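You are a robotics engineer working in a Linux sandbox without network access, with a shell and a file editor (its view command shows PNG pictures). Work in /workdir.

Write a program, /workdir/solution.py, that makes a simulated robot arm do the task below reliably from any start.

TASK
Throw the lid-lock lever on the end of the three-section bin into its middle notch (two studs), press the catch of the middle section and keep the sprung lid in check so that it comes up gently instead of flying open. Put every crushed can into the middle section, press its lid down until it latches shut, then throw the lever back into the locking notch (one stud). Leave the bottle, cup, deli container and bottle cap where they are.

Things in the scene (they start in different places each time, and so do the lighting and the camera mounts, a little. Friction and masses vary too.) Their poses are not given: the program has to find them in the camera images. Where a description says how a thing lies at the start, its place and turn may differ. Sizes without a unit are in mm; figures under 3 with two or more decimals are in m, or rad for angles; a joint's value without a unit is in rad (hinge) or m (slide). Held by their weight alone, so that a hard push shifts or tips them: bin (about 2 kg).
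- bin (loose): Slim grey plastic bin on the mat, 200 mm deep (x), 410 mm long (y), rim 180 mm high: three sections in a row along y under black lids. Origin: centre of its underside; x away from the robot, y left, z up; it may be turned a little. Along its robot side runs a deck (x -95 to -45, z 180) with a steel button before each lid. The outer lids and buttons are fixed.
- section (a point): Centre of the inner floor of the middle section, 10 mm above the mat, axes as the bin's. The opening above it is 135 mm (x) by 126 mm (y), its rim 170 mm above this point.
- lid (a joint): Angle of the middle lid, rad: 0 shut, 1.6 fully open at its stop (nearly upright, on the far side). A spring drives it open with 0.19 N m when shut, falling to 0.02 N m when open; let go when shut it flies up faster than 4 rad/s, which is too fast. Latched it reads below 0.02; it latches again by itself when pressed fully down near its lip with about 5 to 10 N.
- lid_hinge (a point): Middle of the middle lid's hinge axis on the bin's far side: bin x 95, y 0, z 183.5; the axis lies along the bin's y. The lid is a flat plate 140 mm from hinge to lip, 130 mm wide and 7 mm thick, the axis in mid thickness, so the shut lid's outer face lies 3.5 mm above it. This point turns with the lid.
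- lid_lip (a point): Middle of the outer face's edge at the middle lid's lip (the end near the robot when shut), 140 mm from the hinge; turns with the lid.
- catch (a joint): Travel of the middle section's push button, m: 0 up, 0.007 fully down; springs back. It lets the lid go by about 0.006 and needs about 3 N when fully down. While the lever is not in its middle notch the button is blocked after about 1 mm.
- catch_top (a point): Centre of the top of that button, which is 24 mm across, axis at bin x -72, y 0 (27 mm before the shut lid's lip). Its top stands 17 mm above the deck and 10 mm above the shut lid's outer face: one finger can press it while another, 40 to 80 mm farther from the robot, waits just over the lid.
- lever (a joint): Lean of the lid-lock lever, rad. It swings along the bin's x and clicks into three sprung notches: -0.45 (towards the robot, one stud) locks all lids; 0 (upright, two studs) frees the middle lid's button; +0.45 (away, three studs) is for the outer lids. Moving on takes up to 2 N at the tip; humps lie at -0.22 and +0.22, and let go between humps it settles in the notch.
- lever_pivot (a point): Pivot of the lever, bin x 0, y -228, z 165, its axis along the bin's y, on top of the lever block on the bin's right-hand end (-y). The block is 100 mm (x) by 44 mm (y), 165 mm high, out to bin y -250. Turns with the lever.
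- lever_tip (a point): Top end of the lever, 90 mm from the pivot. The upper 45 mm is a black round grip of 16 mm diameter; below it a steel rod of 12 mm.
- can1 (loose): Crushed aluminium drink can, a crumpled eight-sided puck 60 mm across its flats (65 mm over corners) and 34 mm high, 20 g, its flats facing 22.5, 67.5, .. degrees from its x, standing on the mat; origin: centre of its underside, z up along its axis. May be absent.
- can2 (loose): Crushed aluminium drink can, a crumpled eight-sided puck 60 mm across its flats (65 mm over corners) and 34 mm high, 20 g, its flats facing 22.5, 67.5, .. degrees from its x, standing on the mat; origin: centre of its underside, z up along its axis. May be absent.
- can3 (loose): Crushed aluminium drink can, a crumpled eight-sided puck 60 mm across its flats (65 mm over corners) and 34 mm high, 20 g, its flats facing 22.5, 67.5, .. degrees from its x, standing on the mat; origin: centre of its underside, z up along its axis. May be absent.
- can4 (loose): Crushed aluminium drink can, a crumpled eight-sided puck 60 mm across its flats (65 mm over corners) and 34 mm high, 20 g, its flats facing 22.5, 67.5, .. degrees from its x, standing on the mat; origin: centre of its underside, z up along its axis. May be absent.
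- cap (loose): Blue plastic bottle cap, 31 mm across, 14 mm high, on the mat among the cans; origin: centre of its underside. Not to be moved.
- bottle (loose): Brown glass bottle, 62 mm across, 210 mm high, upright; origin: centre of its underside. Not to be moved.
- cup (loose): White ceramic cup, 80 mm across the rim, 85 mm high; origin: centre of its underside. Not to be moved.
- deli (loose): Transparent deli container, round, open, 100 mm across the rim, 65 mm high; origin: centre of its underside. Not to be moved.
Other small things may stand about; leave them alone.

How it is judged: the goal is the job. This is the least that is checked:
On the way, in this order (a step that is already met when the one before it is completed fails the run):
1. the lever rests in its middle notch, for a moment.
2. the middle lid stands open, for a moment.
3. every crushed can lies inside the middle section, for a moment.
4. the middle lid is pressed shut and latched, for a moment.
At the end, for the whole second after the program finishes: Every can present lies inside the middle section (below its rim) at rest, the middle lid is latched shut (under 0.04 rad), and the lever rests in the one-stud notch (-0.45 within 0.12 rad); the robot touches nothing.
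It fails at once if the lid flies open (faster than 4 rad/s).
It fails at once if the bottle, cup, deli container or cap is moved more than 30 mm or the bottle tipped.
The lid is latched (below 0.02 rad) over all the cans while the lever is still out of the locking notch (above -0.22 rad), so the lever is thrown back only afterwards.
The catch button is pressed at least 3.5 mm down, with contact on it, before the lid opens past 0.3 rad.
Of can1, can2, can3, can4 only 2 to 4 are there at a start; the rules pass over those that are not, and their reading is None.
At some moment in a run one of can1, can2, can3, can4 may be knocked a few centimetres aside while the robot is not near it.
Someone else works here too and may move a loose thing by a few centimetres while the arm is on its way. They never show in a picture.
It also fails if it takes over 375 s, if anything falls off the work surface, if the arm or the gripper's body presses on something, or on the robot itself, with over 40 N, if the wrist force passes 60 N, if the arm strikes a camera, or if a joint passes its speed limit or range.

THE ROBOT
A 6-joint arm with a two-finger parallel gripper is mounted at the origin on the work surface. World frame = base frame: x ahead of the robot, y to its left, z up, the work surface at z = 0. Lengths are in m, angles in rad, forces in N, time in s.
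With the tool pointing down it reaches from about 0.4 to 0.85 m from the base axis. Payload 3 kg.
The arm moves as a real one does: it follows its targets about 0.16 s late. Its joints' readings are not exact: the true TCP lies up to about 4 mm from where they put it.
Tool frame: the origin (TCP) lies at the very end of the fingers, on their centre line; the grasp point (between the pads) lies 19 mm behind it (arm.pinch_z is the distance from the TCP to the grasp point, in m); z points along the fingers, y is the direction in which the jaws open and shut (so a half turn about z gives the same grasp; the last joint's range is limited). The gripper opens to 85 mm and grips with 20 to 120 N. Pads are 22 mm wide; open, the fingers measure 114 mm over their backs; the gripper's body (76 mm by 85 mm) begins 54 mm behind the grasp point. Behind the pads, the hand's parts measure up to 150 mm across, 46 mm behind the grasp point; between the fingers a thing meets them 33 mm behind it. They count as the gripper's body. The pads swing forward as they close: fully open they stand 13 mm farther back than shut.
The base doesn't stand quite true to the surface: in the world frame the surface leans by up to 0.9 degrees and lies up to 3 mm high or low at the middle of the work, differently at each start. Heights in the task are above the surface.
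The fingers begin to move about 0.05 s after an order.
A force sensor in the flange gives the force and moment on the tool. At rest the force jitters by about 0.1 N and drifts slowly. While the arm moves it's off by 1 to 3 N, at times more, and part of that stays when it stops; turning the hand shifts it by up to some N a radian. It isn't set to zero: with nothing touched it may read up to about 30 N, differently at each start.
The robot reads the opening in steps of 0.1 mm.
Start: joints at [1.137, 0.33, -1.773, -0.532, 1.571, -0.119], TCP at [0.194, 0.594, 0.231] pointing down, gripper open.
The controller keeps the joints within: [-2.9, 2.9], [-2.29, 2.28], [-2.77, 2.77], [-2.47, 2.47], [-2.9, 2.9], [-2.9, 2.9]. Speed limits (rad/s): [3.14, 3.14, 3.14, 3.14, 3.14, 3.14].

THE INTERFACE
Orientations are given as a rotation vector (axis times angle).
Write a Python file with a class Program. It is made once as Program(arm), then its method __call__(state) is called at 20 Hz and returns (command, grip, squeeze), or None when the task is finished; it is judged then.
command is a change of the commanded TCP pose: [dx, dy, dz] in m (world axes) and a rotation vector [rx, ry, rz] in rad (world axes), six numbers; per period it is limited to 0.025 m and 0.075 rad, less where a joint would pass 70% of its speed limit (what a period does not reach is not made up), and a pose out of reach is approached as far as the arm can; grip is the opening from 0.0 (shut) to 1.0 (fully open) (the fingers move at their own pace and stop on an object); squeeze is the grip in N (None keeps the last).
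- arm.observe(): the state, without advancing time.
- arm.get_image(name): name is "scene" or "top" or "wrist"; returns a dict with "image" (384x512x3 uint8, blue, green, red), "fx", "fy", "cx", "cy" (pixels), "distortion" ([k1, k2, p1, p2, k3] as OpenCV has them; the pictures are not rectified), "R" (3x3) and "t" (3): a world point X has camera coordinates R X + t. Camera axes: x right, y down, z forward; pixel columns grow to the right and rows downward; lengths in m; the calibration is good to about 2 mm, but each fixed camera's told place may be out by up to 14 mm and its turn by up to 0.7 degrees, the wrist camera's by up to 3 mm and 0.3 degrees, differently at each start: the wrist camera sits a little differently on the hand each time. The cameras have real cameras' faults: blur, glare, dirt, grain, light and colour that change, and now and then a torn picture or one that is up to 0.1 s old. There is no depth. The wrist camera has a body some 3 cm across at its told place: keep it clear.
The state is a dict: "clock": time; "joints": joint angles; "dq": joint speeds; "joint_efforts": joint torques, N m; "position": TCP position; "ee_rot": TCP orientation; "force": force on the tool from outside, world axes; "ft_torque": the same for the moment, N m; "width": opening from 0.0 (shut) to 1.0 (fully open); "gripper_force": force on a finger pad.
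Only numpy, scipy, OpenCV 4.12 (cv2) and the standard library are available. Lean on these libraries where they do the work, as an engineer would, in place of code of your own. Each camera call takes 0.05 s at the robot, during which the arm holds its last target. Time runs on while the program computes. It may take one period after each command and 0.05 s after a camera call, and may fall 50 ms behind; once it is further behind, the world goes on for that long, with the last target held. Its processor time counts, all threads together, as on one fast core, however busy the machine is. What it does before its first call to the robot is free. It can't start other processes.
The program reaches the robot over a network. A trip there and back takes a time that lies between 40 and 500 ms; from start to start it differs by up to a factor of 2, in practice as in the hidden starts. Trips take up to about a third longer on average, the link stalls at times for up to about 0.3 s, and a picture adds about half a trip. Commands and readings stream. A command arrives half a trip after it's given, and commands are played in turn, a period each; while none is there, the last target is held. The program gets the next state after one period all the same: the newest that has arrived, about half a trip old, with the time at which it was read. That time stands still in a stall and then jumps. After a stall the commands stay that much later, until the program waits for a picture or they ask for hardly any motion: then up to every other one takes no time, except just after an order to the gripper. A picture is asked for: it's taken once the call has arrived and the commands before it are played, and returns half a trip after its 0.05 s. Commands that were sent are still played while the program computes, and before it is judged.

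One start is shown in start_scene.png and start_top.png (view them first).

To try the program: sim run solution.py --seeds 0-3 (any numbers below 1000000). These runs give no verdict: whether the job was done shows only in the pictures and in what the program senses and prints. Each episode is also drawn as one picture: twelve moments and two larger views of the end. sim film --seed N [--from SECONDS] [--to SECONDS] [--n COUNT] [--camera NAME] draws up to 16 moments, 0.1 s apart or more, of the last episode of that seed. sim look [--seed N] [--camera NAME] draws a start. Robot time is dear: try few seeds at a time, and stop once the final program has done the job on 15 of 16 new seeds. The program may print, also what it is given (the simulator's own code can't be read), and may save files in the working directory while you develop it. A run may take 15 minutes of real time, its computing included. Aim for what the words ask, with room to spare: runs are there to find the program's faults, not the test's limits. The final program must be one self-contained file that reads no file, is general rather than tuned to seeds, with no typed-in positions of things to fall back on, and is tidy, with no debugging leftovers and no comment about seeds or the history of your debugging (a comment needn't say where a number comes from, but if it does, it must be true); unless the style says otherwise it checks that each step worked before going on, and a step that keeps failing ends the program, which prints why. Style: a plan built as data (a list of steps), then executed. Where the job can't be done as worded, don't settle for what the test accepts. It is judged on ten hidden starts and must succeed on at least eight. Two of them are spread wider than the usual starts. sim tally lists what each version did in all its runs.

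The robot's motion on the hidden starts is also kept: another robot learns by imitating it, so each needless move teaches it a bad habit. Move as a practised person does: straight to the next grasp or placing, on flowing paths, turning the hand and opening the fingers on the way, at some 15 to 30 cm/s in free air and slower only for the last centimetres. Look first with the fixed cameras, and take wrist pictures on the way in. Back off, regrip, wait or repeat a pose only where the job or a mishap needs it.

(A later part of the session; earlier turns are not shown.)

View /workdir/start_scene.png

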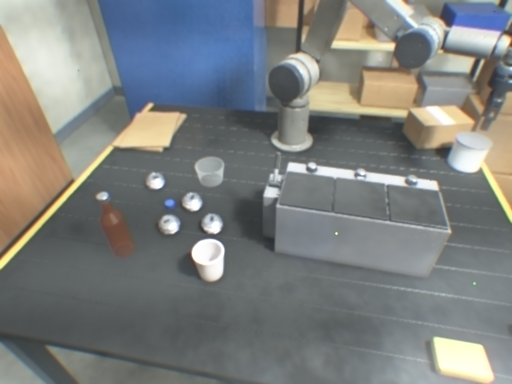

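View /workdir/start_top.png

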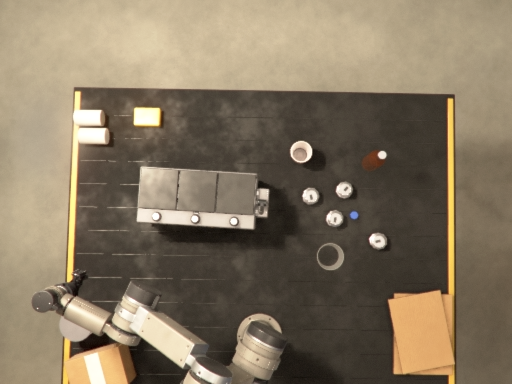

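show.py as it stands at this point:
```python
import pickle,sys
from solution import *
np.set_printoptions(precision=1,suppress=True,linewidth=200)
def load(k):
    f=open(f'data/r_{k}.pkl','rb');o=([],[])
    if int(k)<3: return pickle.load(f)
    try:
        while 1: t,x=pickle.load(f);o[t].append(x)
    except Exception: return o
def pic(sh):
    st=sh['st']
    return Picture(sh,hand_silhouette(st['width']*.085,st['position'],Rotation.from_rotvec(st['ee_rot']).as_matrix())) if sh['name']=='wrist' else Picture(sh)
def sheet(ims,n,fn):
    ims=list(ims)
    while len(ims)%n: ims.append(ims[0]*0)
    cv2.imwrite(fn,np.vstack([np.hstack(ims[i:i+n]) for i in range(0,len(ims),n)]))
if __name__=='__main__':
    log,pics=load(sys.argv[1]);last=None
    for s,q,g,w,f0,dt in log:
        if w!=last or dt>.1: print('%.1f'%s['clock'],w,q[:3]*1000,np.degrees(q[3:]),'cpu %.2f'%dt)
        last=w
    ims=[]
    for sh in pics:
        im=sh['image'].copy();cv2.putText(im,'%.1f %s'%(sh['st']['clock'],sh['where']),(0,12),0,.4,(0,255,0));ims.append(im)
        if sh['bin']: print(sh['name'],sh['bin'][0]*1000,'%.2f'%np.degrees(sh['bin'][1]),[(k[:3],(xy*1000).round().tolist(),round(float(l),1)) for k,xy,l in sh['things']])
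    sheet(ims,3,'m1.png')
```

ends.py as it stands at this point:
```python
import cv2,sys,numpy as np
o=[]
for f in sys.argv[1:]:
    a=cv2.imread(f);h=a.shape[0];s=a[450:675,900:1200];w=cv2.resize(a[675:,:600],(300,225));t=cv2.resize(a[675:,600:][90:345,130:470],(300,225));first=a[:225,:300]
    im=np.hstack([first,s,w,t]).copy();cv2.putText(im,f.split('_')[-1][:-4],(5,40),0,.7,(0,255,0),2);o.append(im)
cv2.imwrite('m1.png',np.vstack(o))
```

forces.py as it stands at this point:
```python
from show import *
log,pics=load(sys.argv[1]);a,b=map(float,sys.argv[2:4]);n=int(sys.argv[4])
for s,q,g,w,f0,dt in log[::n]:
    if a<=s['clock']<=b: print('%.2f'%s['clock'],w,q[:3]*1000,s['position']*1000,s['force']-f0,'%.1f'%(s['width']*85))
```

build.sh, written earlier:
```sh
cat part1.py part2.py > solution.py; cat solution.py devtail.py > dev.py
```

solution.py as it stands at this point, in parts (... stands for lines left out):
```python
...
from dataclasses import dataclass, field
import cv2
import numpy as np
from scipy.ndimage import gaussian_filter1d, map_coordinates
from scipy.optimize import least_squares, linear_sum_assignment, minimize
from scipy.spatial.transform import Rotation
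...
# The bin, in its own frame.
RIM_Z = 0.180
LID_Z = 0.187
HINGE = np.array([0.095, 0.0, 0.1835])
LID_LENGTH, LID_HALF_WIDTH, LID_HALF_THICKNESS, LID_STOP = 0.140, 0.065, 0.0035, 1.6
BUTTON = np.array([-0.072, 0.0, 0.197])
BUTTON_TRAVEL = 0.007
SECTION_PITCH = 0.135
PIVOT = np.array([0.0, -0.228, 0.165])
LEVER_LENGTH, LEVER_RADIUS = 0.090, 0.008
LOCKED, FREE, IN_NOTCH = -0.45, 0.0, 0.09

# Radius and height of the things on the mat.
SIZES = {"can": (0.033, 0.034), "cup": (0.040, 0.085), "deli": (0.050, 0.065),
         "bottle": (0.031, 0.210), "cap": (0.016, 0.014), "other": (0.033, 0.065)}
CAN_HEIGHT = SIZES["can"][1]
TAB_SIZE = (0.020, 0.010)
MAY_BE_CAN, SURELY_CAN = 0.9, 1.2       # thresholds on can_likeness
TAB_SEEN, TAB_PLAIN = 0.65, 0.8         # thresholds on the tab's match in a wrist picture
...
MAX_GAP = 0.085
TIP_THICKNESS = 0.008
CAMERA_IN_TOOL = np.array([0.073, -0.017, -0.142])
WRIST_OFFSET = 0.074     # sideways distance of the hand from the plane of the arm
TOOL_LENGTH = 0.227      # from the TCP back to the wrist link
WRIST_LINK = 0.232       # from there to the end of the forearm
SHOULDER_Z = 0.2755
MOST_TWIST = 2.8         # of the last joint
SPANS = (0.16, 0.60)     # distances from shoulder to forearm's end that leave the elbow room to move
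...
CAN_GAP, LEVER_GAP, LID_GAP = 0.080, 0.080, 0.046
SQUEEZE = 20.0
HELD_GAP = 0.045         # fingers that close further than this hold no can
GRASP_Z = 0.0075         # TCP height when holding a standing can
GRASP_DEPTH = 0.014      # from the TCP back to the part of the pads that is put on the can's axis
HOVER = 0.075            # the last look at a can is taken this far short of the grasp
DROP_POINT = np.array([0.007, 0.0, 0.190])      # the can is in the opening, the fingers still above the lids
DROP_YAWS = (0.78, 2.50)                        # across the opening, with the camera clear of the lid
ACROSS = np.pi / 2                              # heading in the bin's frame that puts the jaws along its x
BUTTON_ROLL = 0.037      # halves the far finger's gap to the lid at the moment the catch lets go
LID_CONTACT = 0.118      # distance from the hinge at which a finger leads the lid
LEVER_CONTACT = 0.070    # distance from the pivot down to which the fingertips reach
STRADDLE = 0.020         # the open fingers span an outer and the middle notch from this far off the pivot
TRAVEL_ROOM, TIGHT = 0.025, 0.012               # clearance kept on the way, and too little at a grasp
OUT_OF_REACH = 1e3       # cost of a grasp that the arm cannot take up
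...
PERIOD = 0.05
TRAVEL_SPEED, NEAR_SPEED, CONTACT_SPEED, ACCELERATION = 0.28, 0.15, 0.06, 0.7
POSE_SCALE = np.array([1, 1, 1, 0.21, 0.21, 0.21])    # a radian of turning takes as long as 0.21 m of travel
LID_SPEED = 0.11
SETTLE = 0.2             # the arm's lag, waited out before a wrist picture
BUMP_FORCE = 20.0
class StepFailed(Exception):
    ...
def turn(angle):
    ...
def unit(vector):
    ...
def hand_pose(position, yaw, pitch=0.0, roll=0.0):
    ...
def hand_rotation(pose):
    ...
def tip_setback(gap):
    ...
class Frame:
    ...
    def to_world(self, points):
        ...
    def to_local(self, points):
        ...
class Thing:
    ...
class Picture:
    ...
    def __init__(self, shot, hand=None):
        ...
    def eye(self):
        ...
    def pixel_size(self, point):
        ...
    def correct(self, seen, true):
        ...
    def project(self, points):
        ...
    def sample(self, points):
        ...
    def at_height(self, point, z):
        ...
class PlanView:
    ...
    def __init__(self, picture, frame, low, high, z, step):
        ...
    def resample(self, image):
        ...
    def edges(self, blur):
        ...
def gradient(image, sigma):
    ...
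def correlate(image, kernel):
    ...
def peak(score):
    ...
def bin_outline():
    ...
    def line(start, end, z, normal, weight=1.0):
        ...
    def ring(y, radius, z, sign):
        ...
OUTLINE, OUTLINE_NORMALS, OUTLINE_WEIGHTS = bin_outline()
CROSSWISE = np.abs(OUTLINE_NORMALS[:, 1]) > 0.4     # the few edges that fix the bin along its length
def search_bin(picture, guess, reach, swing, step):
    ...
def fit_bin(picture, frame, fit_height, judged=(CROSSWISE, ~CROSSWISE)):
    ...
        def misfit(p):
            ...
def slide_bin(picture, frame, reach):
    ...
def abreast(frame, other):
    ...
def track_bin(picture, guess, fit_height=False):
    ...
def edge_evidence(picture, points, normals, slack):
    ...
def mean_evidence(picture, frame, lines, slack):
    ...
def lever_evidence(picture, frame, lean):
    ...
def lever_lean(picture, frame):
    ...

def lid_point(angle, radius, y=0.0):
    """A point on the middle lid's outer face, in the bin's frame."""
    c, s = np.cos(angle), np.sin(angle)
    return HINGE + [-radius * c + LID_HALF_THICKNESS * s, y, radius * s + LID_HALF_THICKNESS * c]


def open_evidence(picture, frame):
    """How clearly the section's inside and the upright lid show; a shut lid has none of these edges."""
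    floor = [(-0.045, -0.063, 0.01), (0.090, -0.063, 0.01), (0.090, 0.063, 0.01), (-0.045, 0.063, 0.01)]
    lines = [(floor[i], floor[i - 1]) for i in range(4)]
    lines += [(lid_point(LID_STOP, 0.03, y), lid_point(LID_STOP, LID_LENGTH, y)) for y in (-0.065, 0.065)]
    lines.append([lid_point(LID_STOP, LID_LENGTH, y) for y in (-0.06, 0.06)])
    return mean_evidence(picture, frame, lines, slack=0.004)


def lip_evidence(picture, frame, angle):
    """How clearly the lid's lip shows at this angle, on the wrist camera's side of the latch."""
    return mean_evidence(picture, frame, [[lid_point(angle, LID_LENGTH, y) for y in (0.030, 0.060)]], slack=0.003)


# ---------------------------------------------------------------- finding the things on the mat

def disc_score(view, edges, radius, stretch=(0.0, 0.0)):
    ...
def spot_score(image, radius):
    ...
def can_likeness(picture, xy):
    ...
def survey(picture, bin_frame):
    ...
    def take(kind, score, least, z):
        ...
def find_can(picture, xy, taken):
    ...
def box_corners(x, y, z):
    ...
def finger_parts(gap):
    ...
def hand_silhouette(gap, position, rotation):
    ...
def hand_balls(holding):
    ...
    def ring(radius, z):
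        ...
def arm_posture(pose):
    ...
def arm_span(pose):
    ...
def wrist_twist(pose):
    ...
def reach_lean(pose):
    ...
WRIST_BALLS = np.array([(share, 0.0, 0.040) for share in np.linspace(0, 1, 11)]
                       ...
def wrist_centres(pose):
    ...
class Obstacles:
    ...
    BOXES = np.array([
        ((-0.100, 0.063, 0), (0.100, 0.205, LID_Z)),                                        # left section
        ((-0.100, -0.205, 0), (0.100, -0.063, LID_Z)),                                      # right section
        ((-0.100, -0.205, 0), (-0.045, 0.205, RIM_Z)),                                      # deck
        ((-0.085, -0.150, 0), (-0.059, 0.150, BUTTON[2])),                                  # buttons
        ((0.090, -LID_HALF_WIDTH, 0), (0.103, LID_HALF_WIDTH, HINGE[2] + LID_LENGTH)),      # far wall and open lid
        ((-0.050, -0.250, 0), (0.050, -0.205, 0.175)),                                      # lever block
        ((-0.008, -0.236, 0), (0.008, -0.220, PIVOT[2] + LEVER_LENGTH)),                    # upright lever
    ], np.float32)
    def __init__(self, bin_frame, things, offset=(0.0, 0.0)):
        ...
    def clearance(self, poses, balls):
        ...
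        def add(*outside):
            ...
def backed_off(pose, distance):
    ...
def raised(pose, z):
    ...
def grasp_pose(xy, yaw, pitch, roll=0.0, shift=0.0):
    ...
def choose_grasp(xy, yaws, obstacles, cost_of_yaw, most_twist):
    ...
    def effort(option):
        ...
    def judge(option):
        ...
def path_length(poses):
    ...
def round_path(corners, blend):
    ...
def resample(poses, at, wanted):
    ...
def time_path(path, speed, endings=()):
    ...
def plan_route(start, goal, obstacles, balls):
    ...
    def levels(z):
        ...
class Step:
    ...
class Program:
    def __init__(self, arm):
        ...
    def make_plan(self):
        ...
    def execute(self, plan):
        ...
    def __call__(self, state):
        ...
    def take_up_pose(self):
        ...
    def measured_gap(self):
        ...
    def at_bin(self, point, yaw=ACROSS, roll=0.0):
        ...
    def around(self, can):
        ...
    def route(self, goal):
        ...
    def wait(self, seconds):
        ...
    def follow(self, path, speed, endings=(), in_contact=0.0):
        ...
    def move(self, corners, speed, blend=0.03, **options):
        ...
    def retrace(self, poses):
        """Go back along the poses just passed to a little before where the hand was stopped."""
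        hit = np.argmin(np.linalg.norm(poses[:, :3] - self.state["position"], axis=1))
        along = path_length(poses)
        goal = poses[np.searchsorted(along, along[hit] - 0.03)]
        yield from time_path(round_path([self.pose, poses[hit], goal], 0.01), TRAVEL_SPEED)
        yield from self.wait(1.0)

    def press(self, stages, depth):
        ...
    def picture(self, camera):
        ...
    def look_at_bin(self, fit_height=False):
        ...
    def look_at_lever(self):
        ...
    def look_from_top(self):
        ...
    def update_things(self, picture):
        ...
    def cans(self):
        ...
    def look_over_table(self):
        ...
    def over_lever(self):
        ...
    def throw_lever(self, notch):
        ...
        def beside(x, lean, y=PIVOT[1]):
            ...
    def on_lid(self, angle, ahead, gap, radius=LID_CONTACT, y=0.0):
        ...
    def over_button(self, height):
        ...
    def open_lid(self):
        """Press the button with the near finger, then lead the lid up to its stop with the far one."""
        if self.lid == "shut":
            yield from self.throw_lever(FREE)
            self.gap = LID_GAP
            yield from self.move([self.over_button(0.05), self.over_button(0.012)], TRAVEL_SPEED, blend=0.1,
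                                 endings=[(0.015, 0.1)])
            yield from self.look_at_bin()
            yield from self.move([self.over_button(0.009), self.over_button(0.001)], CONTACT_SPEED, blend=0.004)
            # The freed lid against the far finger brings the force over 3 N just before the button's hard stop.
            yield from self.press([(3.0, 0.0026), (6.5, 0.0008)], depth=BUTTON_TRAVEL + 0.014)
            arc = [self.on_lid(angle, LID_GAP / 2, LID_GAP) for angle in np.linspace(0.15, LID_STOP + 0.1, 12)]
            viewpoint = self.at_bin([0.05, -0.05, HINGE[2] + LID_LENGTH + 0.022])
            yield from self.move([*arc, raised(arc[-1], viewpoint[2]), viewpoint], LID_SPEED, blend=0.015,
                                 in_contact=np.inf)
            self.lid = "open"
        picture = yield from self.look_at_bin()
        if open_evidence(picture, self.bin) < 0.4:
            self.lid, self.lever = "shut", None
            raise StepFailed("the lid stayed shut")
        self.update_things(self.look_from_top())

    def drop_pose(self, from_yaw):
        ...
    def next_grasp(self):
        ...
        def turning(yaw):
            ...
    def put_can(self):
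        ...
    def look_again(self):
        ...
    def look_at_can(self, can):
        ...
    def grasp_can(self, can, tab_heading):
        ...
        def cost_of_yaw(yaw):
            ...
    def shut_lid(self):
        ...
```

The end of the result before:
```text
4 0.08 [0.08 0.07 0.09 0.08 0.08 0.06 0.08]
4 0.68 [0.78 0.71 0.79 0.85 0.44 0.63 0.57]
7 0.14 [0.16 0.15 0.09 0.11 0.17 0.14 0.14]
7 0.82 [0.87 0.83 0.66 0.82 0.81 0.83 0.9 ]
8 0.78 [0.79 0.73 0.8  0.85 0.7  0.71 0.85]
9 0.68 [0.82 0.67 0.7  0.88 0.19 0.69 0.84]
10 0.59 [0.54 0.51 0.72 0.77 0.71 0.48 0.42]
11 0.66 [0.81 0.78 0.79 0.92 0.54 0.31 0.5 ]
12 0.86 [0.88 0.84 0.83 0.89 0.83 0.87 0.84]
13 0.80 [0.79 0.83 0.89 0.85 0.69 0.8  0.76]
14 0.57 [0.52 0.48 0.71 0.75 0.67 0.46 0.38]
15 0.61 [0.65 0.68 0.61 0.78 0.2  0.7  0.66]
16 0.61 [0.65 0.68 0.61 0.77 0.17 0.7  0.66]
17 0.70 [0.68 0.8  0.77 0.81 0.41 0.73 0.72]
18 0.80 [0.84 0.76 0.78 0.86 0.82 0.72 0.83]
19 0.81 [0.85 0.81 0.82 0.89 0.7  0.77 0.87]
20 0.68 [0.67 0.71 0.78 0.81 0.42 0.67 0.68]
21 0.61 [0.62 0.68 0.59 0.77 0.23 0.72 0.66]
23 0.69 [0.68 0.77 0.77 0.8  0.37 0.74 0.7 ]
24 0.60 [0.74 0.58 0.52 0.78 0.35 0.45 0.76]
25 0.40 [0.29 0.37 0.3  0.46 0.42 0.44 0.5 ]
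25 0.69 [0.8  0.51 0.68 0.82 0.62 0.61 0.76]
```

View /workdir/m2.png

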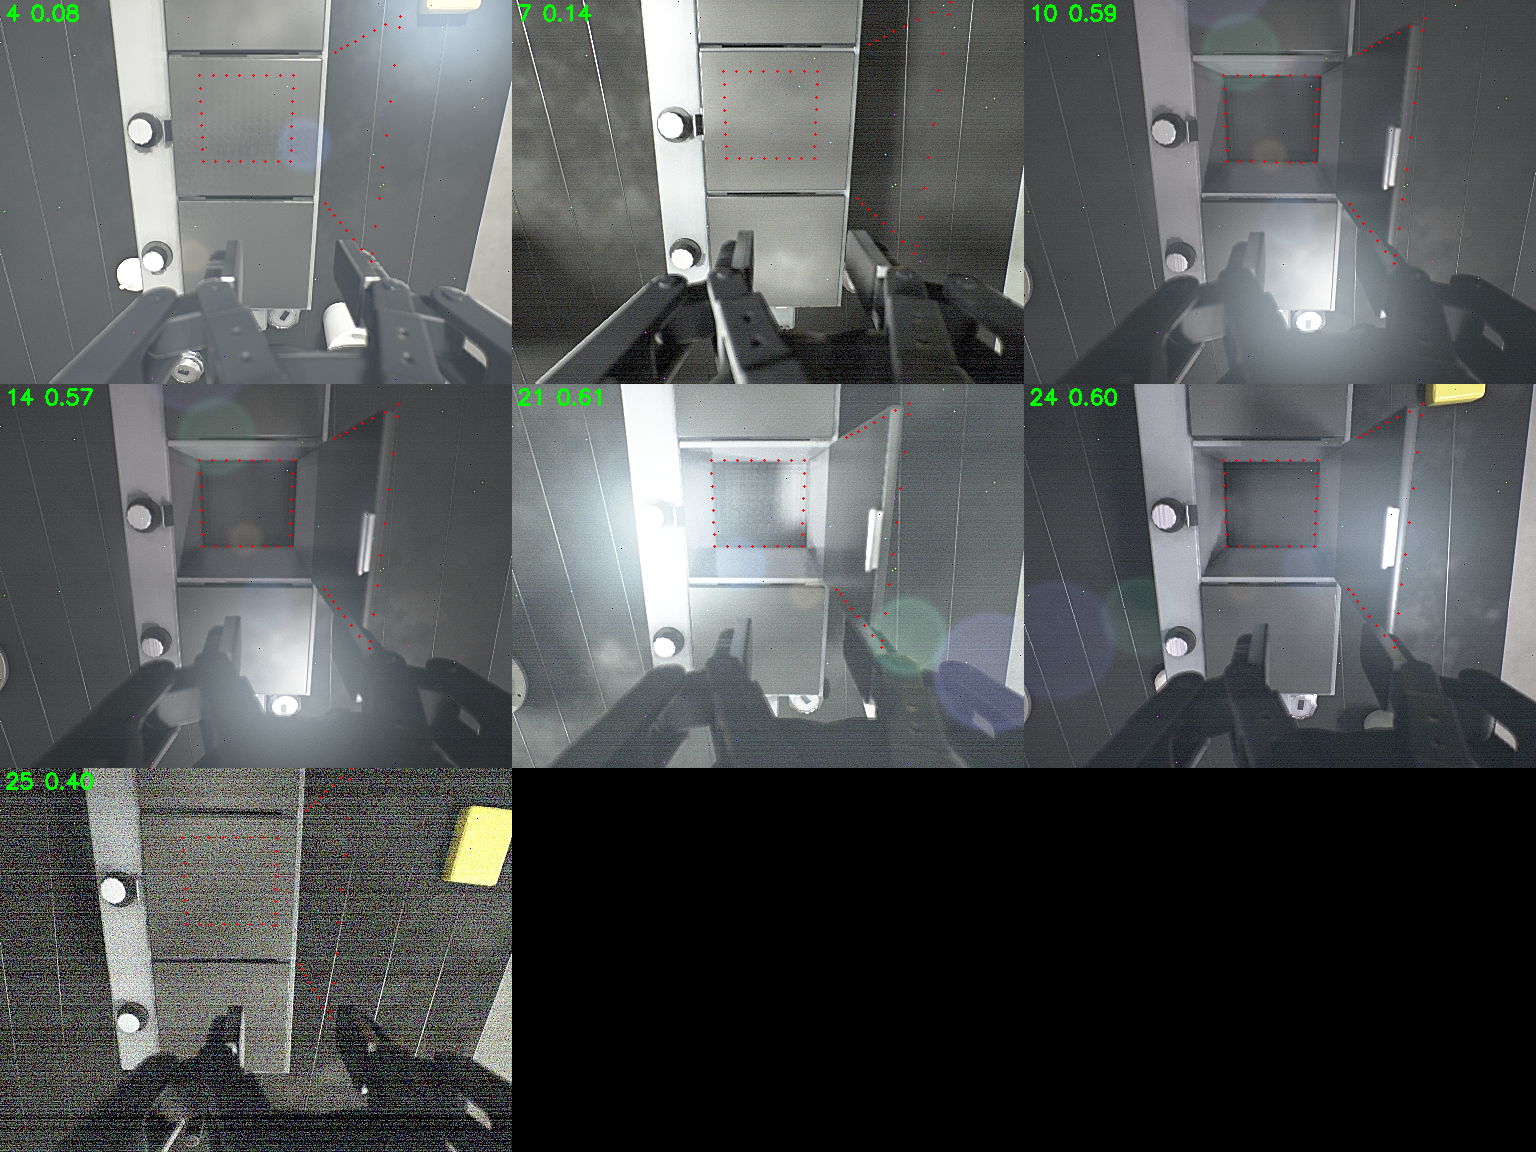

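```bash
cd /workdir && cat > t20.py <<'E'
from show import *
import copy
V=pickle.load(open('data/open.pk','rb'));rng=np.random.default_rng(0)
def ev(p,f,sc):
    c=np.array([0.0225,0,.01]);fl=c+sc*np.array([(-.0675,-.063,0),(.0675,-.063,0),(.0675,.063,0),(-.0675,.063,0)])
    return mean_evidence(p,f,[(fl[i],fl[i-1]) for i in range(4)],.004)
odds=lambda e:e/(1-e)
for k,p,f in V:
    o=[]
    for blur in (0,1.0,1.5):
      for noise in (0,1):
        q=copy.copy(p);g=p.grey
        if noise: g=cv2.medianBlur(np.clip(g+rng.normal(0,18,g.shape)+rng.normal(0,5,(384,1)),0,255).astype(np.uint8),3).astype(np.float32)
        q.grey=cv2.GaussianBlur(g,(0,0),blur) if blur else g
        a=ev(q,f,1);b=np.mean([ev(q,f,s) for s in(.55,.75)]);o.append('%.2f-%.2f r%4.1f'%(a,b,odds(a)/odds(b)))
    print('%2d'%k,' | '.join(o))
E
python3 t20.py
```

```text
 4 0.08-0.14 r 0.6 | 0.24-0.27 r 0.9 | 0.06-0.10 r 0.6 | 0.20-0.20 r 1.0 | 0.05-0.08 r 0.6 | 0.15-0.17 r 0.9
 4 0.78-0.24 r11.1 | 0.74-0.36 r 5.1 | 0.72-0.21 r 9.4 | 0.70-0.29 r 5.5 | 0.66-0.21 r 7.6 | 0.64-0.27 r 4.9
 7 0.13-0.11 r 1.1 | 0.31-0.31 r 1.0 | 0.11-0.08 r 1.4 | 0.21-0.24 r 0.8 | 0.09-0.07 r 1.4 | 0.15-0.15 r 1.0
 7 0.80-0.31 r 8.8 | 0.75-0.36 r 5.3 | 0.73-0.27 r 7.4 | 0.69-0.31 r 5.0 | 0.68-0.25 r 6.4 | 0.65-0.27 r 5.0
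 8 0.79-0.19 r15.8 | 0.75-0.34 r 5.9 | 0.73-0.17 r13.5 | 0.71-0.25 r 7.3 | 0.67-0.15 r11.5 | 0.64-0.20 r 7.3
 9 0.77-0.21 r12.4 | 0.74-0.33 r 5.9 | 0.72-0.18 r11.4 | 0.70-0.29 r 5.7 | 0.67-0.16 r10.2 | 0.64-0.25 r 5.4
10 0.64-0.14 r10.6 | 0.57-0.30 r 3.1 | 0.56-0.12 r 9.7 | 0.56-0.24 r 4.0 | 0.51-0.11 r 8.6 | 0.51-0.19 r 4.3
11 0.83-0.28 r12.1 | 0.80-0.37 r 6.9 | 0.77-0.21 r12.4 | 0.75-0.27 r 8.1 | 0.73-0.18 r12.0 | 0.71-0.23 r 8.3
12 0.86-0.38 r 9.8 | 0.83-0.39 r 7.7 | 0.81-0.35 r 8.1 | 0.79-0.37 r 6.3 | 0.77-0.32 r 7.0 | 0.76-0.34 r 6.0
13 0.84-0.22 r18.6 | 0.82-0.33 r 9.3 | 0.79-0.18 r17.0 | 0.77-0.26 r 9.4 | 0.74-0.16 r14.7 | 0.74-0.22 r 9.9
14 0.61-0.12 r11.1 | 0.57-0.31 r 2.9 | 0.55-0.11 r10.1 | 0.52-0.24 r 3.4 | 0.49-0.10 r 8.9 | 0.47-0.20 r 3.7
15 0.68-0.28 r 5.5 | 0.60-0.37 r 2.5 | 0.61-0.25 r 4.6 | 0.58-0.31 r 3.1 | 0.55-0.23 r 4.0 | 0.52-0.28 r 2.8
16 0.68-0.28 r 5.5 | 0.65-0.37 r 3.2 | 0.61-0.25 r 4.7 | 0.55-0.31 r 2.7 | 0.55-0.23 r 4.0 | 0.53-0.25 r 3.4
17 0.76-0.31 r 7.2 | 0.73-0.35 r 4.9 | 0.71-0.22 r 8.5 | 0.70-0.27 r 6.2 | 0.66-0.19 r 8.4 | 0.64-0.24 r 5.8
18 0.81-0.24 r13.3 | 0.76-0.32 r 7.0 | 0.75-0.20 r11.6 | 0.72-0.28 r 6.8 | 0.70-0.19 r10.1 | 0.67-0.25 r 6.3
19 0.84-0.25 r16.0 | 0.82-0.36 r 8.0 | 0.78-0.21 r13.7 | 0.77-0.26 r 9.5 | 0.73-0.18 r12.1 | 0.73-0.24 r 8.5
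20 0.74-0.31 r 6.5 | 0.72-0.36 r 4.7 | 0.69-0.26 r 6.6 | 0.68-0.29 r 5.3 | 0.65-0.22 r 6.4 | 0.64-0.22 r 6.2
21 0.67-0.31 r 4.5 | 0.61-0.38 r 2.6 | 0.60-0.27 r 4.1 | 0.56-0.32 r 2.7 | 0.54-0.24 r 3.7 | 0.52-0.25 r 3.3
23 0.75-0.34 r 5.8 | 0.70-0.38 r 3.7 | 0.70-0.28 r 6.1 | 0.69-0.33 r 4.6 | 0.66-0.24 r 6.2 | 0.65-0.26 r 5.1
24 0.65-0.18 r 8.7 | 0.58-0.29 r 3.3 | 0.58-0.15 r 7.9 | 0.54-0.26 r 3.4 | 0.53-0.13 r 7.2 | 0.52-0.25 r 3.2
25 0.36-0.37 r 0.9 | 0.35-0.32 r 1.1 | 0.23-0.29 r 0.7 | 0.24-0.28 r 0.8 | 0.18-0.22 r 0.8 | 0.18-0.23 r 0.7
25 0.70-0.47 r 2.7 | 0.68-0.44 r 2.7 | 0.65-0.38 r 3.0 | 0.60-0.38 r 2.4 | 0.60-0.31 r 3.3 | 0.60-0.29 r 3.6
```

```bash
cd /workdir && cat > e.py <<'E'
def rep(f,a,b):
    s=open(f).read(); assert s.count(a)==1,(a,s.count(a)); open(f,'w').write(s.replace(a,b))
s=open('part1.py').read();i=s.index('def open_evidence');j=s.index('def lip_evidence')
open('part1.py','w').write(s[:i]+'''def open_evidence(picture, frame):
    """How many times sharper the outline of the section's floor is than smaller ones: about 1 on a shut lid."""
    def sharpness(scale):
        corners = FLOOR + scale * OPENING / 2 * [(-1, -1, 0), (1, -1, 0), (1, 1, 0), (-1, 1, 0)]
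        evidence = mean_evidence(picture, frame, [(corners[i - 1], corners[i]) for i in range(4)], slack=0.004)
        return evidence / (1 - evidence)

    return sharpness(1.0) / (0.05 + (sharpness(0.55) + sharpness(0.75)) / 2)


'''+s[j:])
rep('part1.py','''SECTION_PITCH = 0.135
''','''SECTION_PITCH = 0.135
FLOOR, OPENING = np.array([0.0225, 0.0, 0.010]), np.array([0.135, 0.126, 0.0])
''')
rep('part2.py',"open_evidence(picture, self.bin) < 0.4","open_evidence(picture, self.bin) < 1.6")
rep('part2.py','''        yield from self.wait(1.0)
''','''        yield from self.wait(1.0)
        self.rest_force = np.array(self.state["force"])
''')
E
python3 e.py && sh build.sh && awk 'length>120{print FNR": "length}' solution.py; python3 - <<'E'
from show import *
print([(k,round(float(open_evidence(p,f)),1)) for k,p,f in pickle.load(open('data/open.pk','rb'))])
E
python3 ends.py pics/film_44_22[4-6].png pics/film_45_227.png && cp m1.png m3.png; sim film --seed 227 --from 12.4 --to 14.0 --n 16 --camera wrist
```

View /workdir/m3.png

```text
[(4, 0.4), (4, 9.4), (7, 0.9), (7, 7.5), (8, 12.7), (9, 10.4), (10, 8.0), (11, 11.0), (12, 8.9), (13, 14.3), (14, 8.2), (15, 4.8), (16, 4.8), (17, 6.5), (18, 10.9), (19, 13.1), (20, 5.9), (21, 4.0), (23, 4.9), (24, 7.1), (25, 0.8), (25, 2.6)]
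picture: /workdir/pics/part_9_227.png
```

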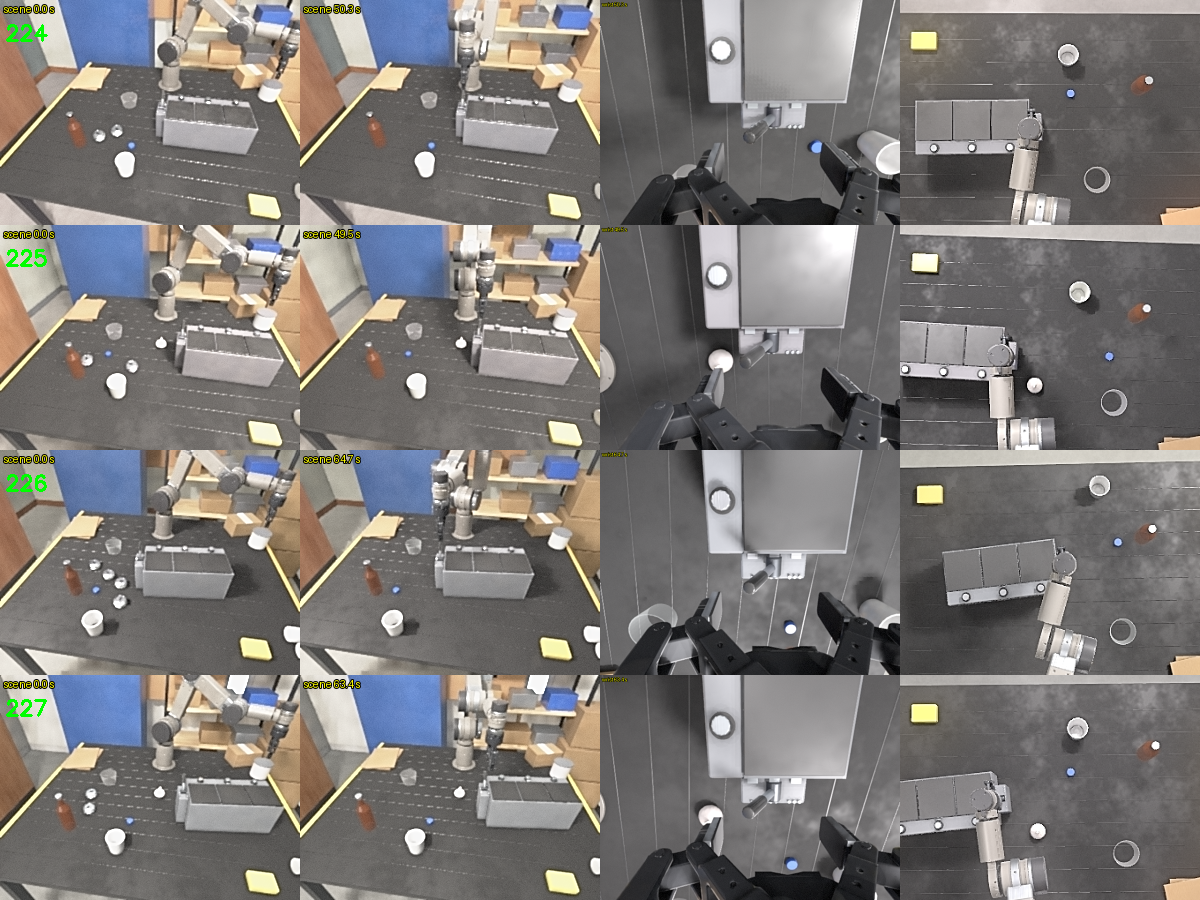

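View /workdir/pics/part_9_227.png

```bash
cd /workdir && python3 forces.py 25 12.4 13.5 1;  python3 forces.py 25 23.6 25.2 1
```

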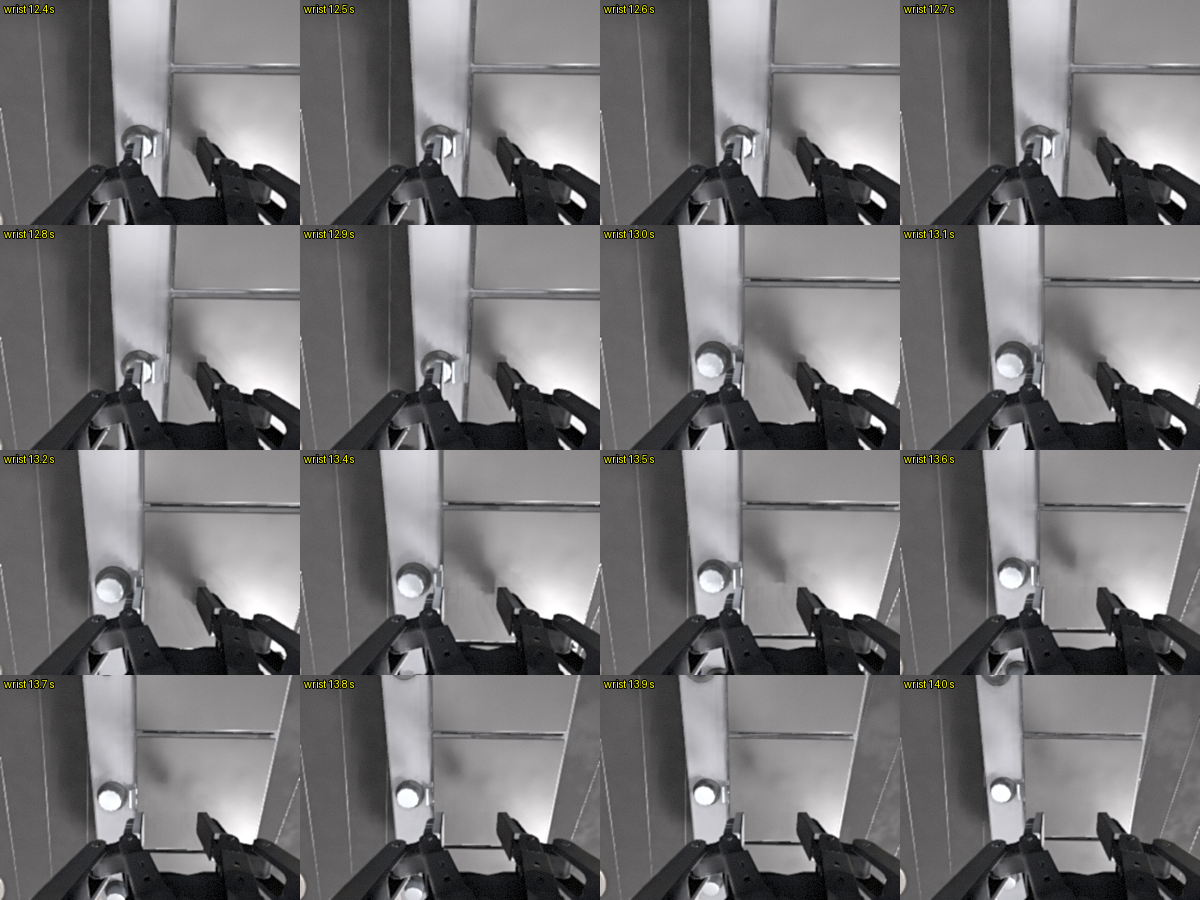

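```text
12.42 open_lid/press [443.5 345.1 192.3] [443.7 345.3 194.3] [-3.4 -0.6  4.1] 46.0
12.46 open_lid/press [443.5 345.1 192.2] [443.7 345.3 194.1] [-3.2 -0.7  4. ] 46.0
12.52 open_lid/press [443.5 345.1 192.2] [443.7 345.3 193.9] [-3.4 -0.5  4.4] 46.0
12.53 open_lid/press [443.5 345.1 192.1] [443.7 345.3 193.8] [-3.2 -0.4  4.3] 46.0
12.60 open_lid/press [443.5 345.1 192.1] [443.7 345.3 193.5] [-3.4 -0.5  4.4] 46.0
12.67 open_lid/move/follow [443.5 345.2 192.3] [443.7 345.4 193.4] [-4.7 -1.4  7.1] 46.0
12.72 open_lid/move/follow [443.5 345.2 193.4] [443.8 345.4 193.4] [-5.8 -1.8  8.3] 46.0
12.77 open_lid/move/follow [443.7 345.2 195.7] [443.8 345.4 193.3] [-6.1 -1.9  9. ] 46.0
12.81 open_lid/move/follow [444.  345.2 199.3] [443.8 345.4 193.3] [-6.3 -2.4  9.6] 46.0
12.87 open_lid/move/follow [444.5 345.3 204.1] [443.8 345.4 193.2] [-6.7 -2.6 10.1] 46.0
12.92 open_lid/move/follow [445.3 345.4 209.3] [443.8 345.4 193.3] [-7.2 -2.9 11.1] 46.0
12.96 open_lid/move/follow [446.5 345.5 214.6] [443.8 345.4 193.2] [-7.5 -3.1 11.5] 46.0
13.00 open_lid/move/follow [447.9 345.7 219.9] [443.8 345.4 193.1] [-0.1 -0.5  1. ] 46.0
13.07 open_lid/move/follow [449.7 345.9 225.1] [443.7 345.3 192.8] [1.2 0.9 3.4] 46.0
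13.12 open_lid/move/follow [451.6 346.1 230.2] [443.7 345.3 192.8] [1.2 0.8 3.3] 46.0
13.17 open_lid/move/follow [453.8 346.4 235.2] [443.8 345.3 192.8] [-0.2 -0.2  2.4] 46.0
13.22 open_lid/move/follow [456.2 346.7 240.1] [443.8 345.3 192.8] [1.4 0.3 2.3] 46.0
13.27 open_lid/move/follow [458.9 347.  244.9] [443.7 345.3 192.8] [1.7 0.9 2.7] 46.0
13.32 open_lid/move/follow [461.8 347.4 249.6] [443.5 345.1 193.9] [-0.8  0.1 -1.3] 46.0
13.37 open_lid/move/follow [464.8 347.8 254.1] [444.3 344.5 197.4] [ 0.2  0.1 -0.4] 46.0
13.41 open_lid/move/follow [468.1 348.2 258.5] [445.1 344.2 201.2] [-0.2  0.2 -0.2] 46.0
13.46 open_lid/move/follow [471.6 348.6 262.7] [445.7 343.9 205.8] [-0.5  0.4 -1.2] 46.0
23.62 open_lid/press [419.8 350.3 192.4] [420.  350.5 194.3] [-2.5 -0.8  4.8] 46.0
23.67 open_lid/press [419.8 350.3 192.4] [420.1 350.5 194. ] [-2.4 -0.8  4.5] 46.0
23.71 open_lid/press [419.8 350.3 192.3] [420.1 350.5 193.9] [-2.5 -0.6  4.7] 46.0
23.77 open_lid/press [419.8 350.3 192.3] [420.1 350.4 193.7] [-2.4 -0.8  4.5] 46.0
23.82 open_lid/press [419.8 350.3 192.2] [420.1 350.5 193.6] [-3.1 -1.2  5.9] 46.0
23.86 open_lid/move/follow [419.8 350.3 192.5] [420.1 350.5 193.6] [-3.9 -1.8  7.1] 46.0
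23.88 open_lid/move/follow [419.9 350.3 193.6] [420.1 350.5 193.5] [-4.2 -2.1  7.4] 46.0
23.88 open_lid/move/follow [420.1 350.3 195.9] [420.1 350.5 193.5] [-4.2 -2.1  7.4] 46.0
24.02 open_lid/move/follow [420.4 350.3 199.6] [420.1 350.5 193.5] [-5.4 -3.1  9.3] 46.0
24.07 open_lid/move/follow [420.9 350.4 204.3] [420.2 350.5 193.5] [-5.6 -3.3  9.8] 46.0
24.12 open_lid/move/follow [421.7 350.5 209.5] [420.2 350.5 193.4] [-6.1 -3.6 10.2] 46.0
24.17 open_lid/move/follow [422.8 350.6 214.8] [420.2 350.5 193.4] [-6.4 -3.8 10.7] 46.0
24.22 open_lid/move/follow [424.3 350.8 220.1] [420.2 350.5 193.4] [-6.7 -3.9 11.1] 46.0
24.26 open_lid/move/follow [426.  351.  225.3] [420.2 350.6 193.4] [-7.  -4.2 11.6] 46.0
24.28 open_lid/move/follow [427.9 351.2 230.5] [420.2 350.5 193.4] [-7.1 -4.4 11.7] 46.0
24.36 open_lid/move/follow [430.1 351.5 235.5] [420.2 350.6 193.4] [-7.  -4.3 12. ] 46.0
24.39 open_lid/move/follow [432.5 351.8 240.4] [420.2 350.6 193.4] [-7.  -4.4 12.7] 46.0
24.46 open_lid/move/follow [435.2 352.1 245.2] [420.2 350.5 193.3] [-6.6 -4.2 13.9] 46.0
24.52 open_lid/move/follow [438.1 352.4 249.9] [420.1 350.4 194.3] [-0.7 -0.1  2.3] 46.0
24.53 open_lid/move/follow [441.1 352.8 254.4] [420.2 350.5 195.1] [-1.1 -0.1  2.4] 46.0
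24.61 open_lid/move/follow [444.4 353.2 258.8] [421.5 349.9 200.7] [-1.   1.3  1.7] 46.0
24.63 open_lid/move/follow [447.9 353.6 263. ] [421.9 349.7 203. ] [-0.5  2.2  2.5] 46.0
24.69 open_lid/move/follow [451.6 354.  267.1] [422.2 348.9 208. ] [ 0.5 -0.2  0.1] 46.0
24.76 open_lid/move/follow [455.5 354.5 271. ] [423.8 349.3 215.5] [ 0.  -1.8  1.1] 46.0
24.81 open_lid/move/follow [459.5 355.  274.7] [425.4 350.  221.2] [-0.2 -0.9  1.3] 46.0
24.86 open_lid/move/follow [463.7 355.5 278.2] [426.9 350.9 226.5] [ 0.4 -1.   1.5] 46.0
24.92 open_lid/move/follow [468.1 356.  281.5] [428.9 352.  232.3] [-0.  -0.4  0.6] 46.0
24.95 open_lid/move/follow [472.6 356.5 284.5] [430.4 352.4 235.6] [-0.6 -0.9  0.1] 46.0
24.98 open_lid/move/follow [477.2 357.1 287.4] [432.  352.7 238.8] [-0.5 -0.4 -0.1] 46.0
25.05 open_lid/move/follow [482.  357.6 290.1] [435.6 353.3 245. ] [-0.8  0.3  0.1] 46.0
25.11 open_lid/move/follow [486.9 358.2 292.5] [439.1 353.8 250.4] [-1.  -0.3 -0. ] 46.0
25.16 open_lid/move/follow [491.9 358.8 294.7] [442.3 354.2 255.3] [ 0.4 -0.3  0.4] 46.0
```

```bash
cd /workdir && md5sum solution.py; sim run solution.py --seeds 227,230-233
```

```text
a92a09f4cdf718021c2b37d71c3d58d5  solution.py
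seed 227: ran (63.48 s, 1.61 s of it while the program computed)
  peaks (forces smoothed over 0.04 s; joint_speed as a share of its limit): {'wrist_N': 16.77, 'joint_speed': 0.35}; upsets: ['bin was moved 24 mm at 13.4 s', 'can4 knocked at 29.4 s']
  printed:
    Trying again to let the lid up gently: the lid stayed shut
    2 cans are in, the lid is latched and the lever is in its locking notch.
seed 230: ran (60.54 s, 1.12 s of it while the program computed)
  peaks (forces smoothed over 0.04 s; joint_speed as a share of its limit): {'wrist_N': 17.19, 'joint_speed': 0.47}
  printed:
    3 cans are in, the lid is latched and the lever is in its locking notch.
seed 231: ran (71.43 s, 1.8 s of it while the program computed)
  peaks (forces smoothed over 0.04 s; joint_speed as a share of its limit): {'wrist_N': 17.71, 'joint_speed': 0.43}; upsets: ['can1 was moved 26 mm at 19.8 s', 'can3 knocked at 33.8 s']
  printed:
    4 cans are in, the lid is latched and the lever is in its locking notch.
seed 232: ran (61.12 s, 1.01 s of it while the program computed)
  peaks (forces smoothed over 0.04 s; joint_speed as a share of its limit): {'wrist_N': 18.03, 'joint_speed': 0.4}; upsets: ['can2 knocked at 43.2 s']
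  printed:
    3 cans are in, the lid is latched and the lever is in its locking notch.
seed 233: ran (46.98 s, 1.04 s of it while the program computed)
  peaks (forces smoothed over 0.04 s; joint_speed as a share of its limit): {'wrist_N': 14.91, 'joint_speed': 0.32}; upsets: ['can3 knocked at 43.0 s']
  printed:
    2 cans are in, the lid is latched and the lever is in its locking notch.
seed 227 drawn, picture: /workdir/pics/film_50_227.png
seed 230 drawn, picture: /workdir/pics/film_50_230.png
seed 231 drawn, picture: /workdir/pics/film_50_231.png
seed 232 drawn, picture: /workdir/pics/film_50_232.png
seed 233 drawn, picture: /workdir/pics/film_50_233.png
5 run
```

```bash
cd /workdir && python3 ends.py pics/film_50_2*.png && cp m1.png m3.png; sim run solution.py --seeds 234-237
```

View /workdir/m3.png

```text
seed 234: ran (58.38 s, 1.68 s of it while the program computed)
  peaks (forces smoothed over 0.04 s; joint_speed as a share of its limit): {'wrist_N': 15.82, 'joint_speed': 0.36}; upsets: ['can1 was moved 15 mm at 18.6 s', 'can2 knocked at 33.1 s']
  printed:
    3 cans are in, the lid is latched and the lever is in its locking notch.
seed 235: ran (57.73 s, 1.55 s of it while the program computed)
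  peaks (forces smoothed over 0.04 s; joint_speed as a share of its limit): {'wrist_N': 18.46, 'joint_speed': 0.34}; upsets: ['can1 was moved 34 mm at 20.1 s']
  printed:
    3 cans are in, the lid is latched and the lever is in its locking notch.
seed 236: ran (68.36 s, 1.42 s of it while the program computed)
  peaks (forces smoothed over 0.04 s; joint_speed as a share of its limit): {'wrist_N': 18.53, 'joint_speed': 0.45}; upsets: ['can2 knocked at 10.5 s']
  printed:
    Trying again to put a can into the middle section: the can is not where it was seen
    3 cans are in, the lid is latched and the lever is in its locking notch.
seed 237: ran (60.07 s, 1.72 s of it while the program computed)
  peaks (forces smoothed over 0.04 s; joint_speed as a share of its limit): {'wrist_N': 17.64, 'joint_speed': 0.34}
  printed:
    3 cans are in, the lid is latched and the lever is in its locking notch.
seed 234 drawn, picture: /workdir/pics/film_54_234.png
seed 235 drawn, picture: /workdir/pics/film_54_235.png
seed 236 drawn, picture: /workdir/pics/film_54_236.png
seed 237 drawn, picture: /workdir/pics/film_54_237.png
4 run
```

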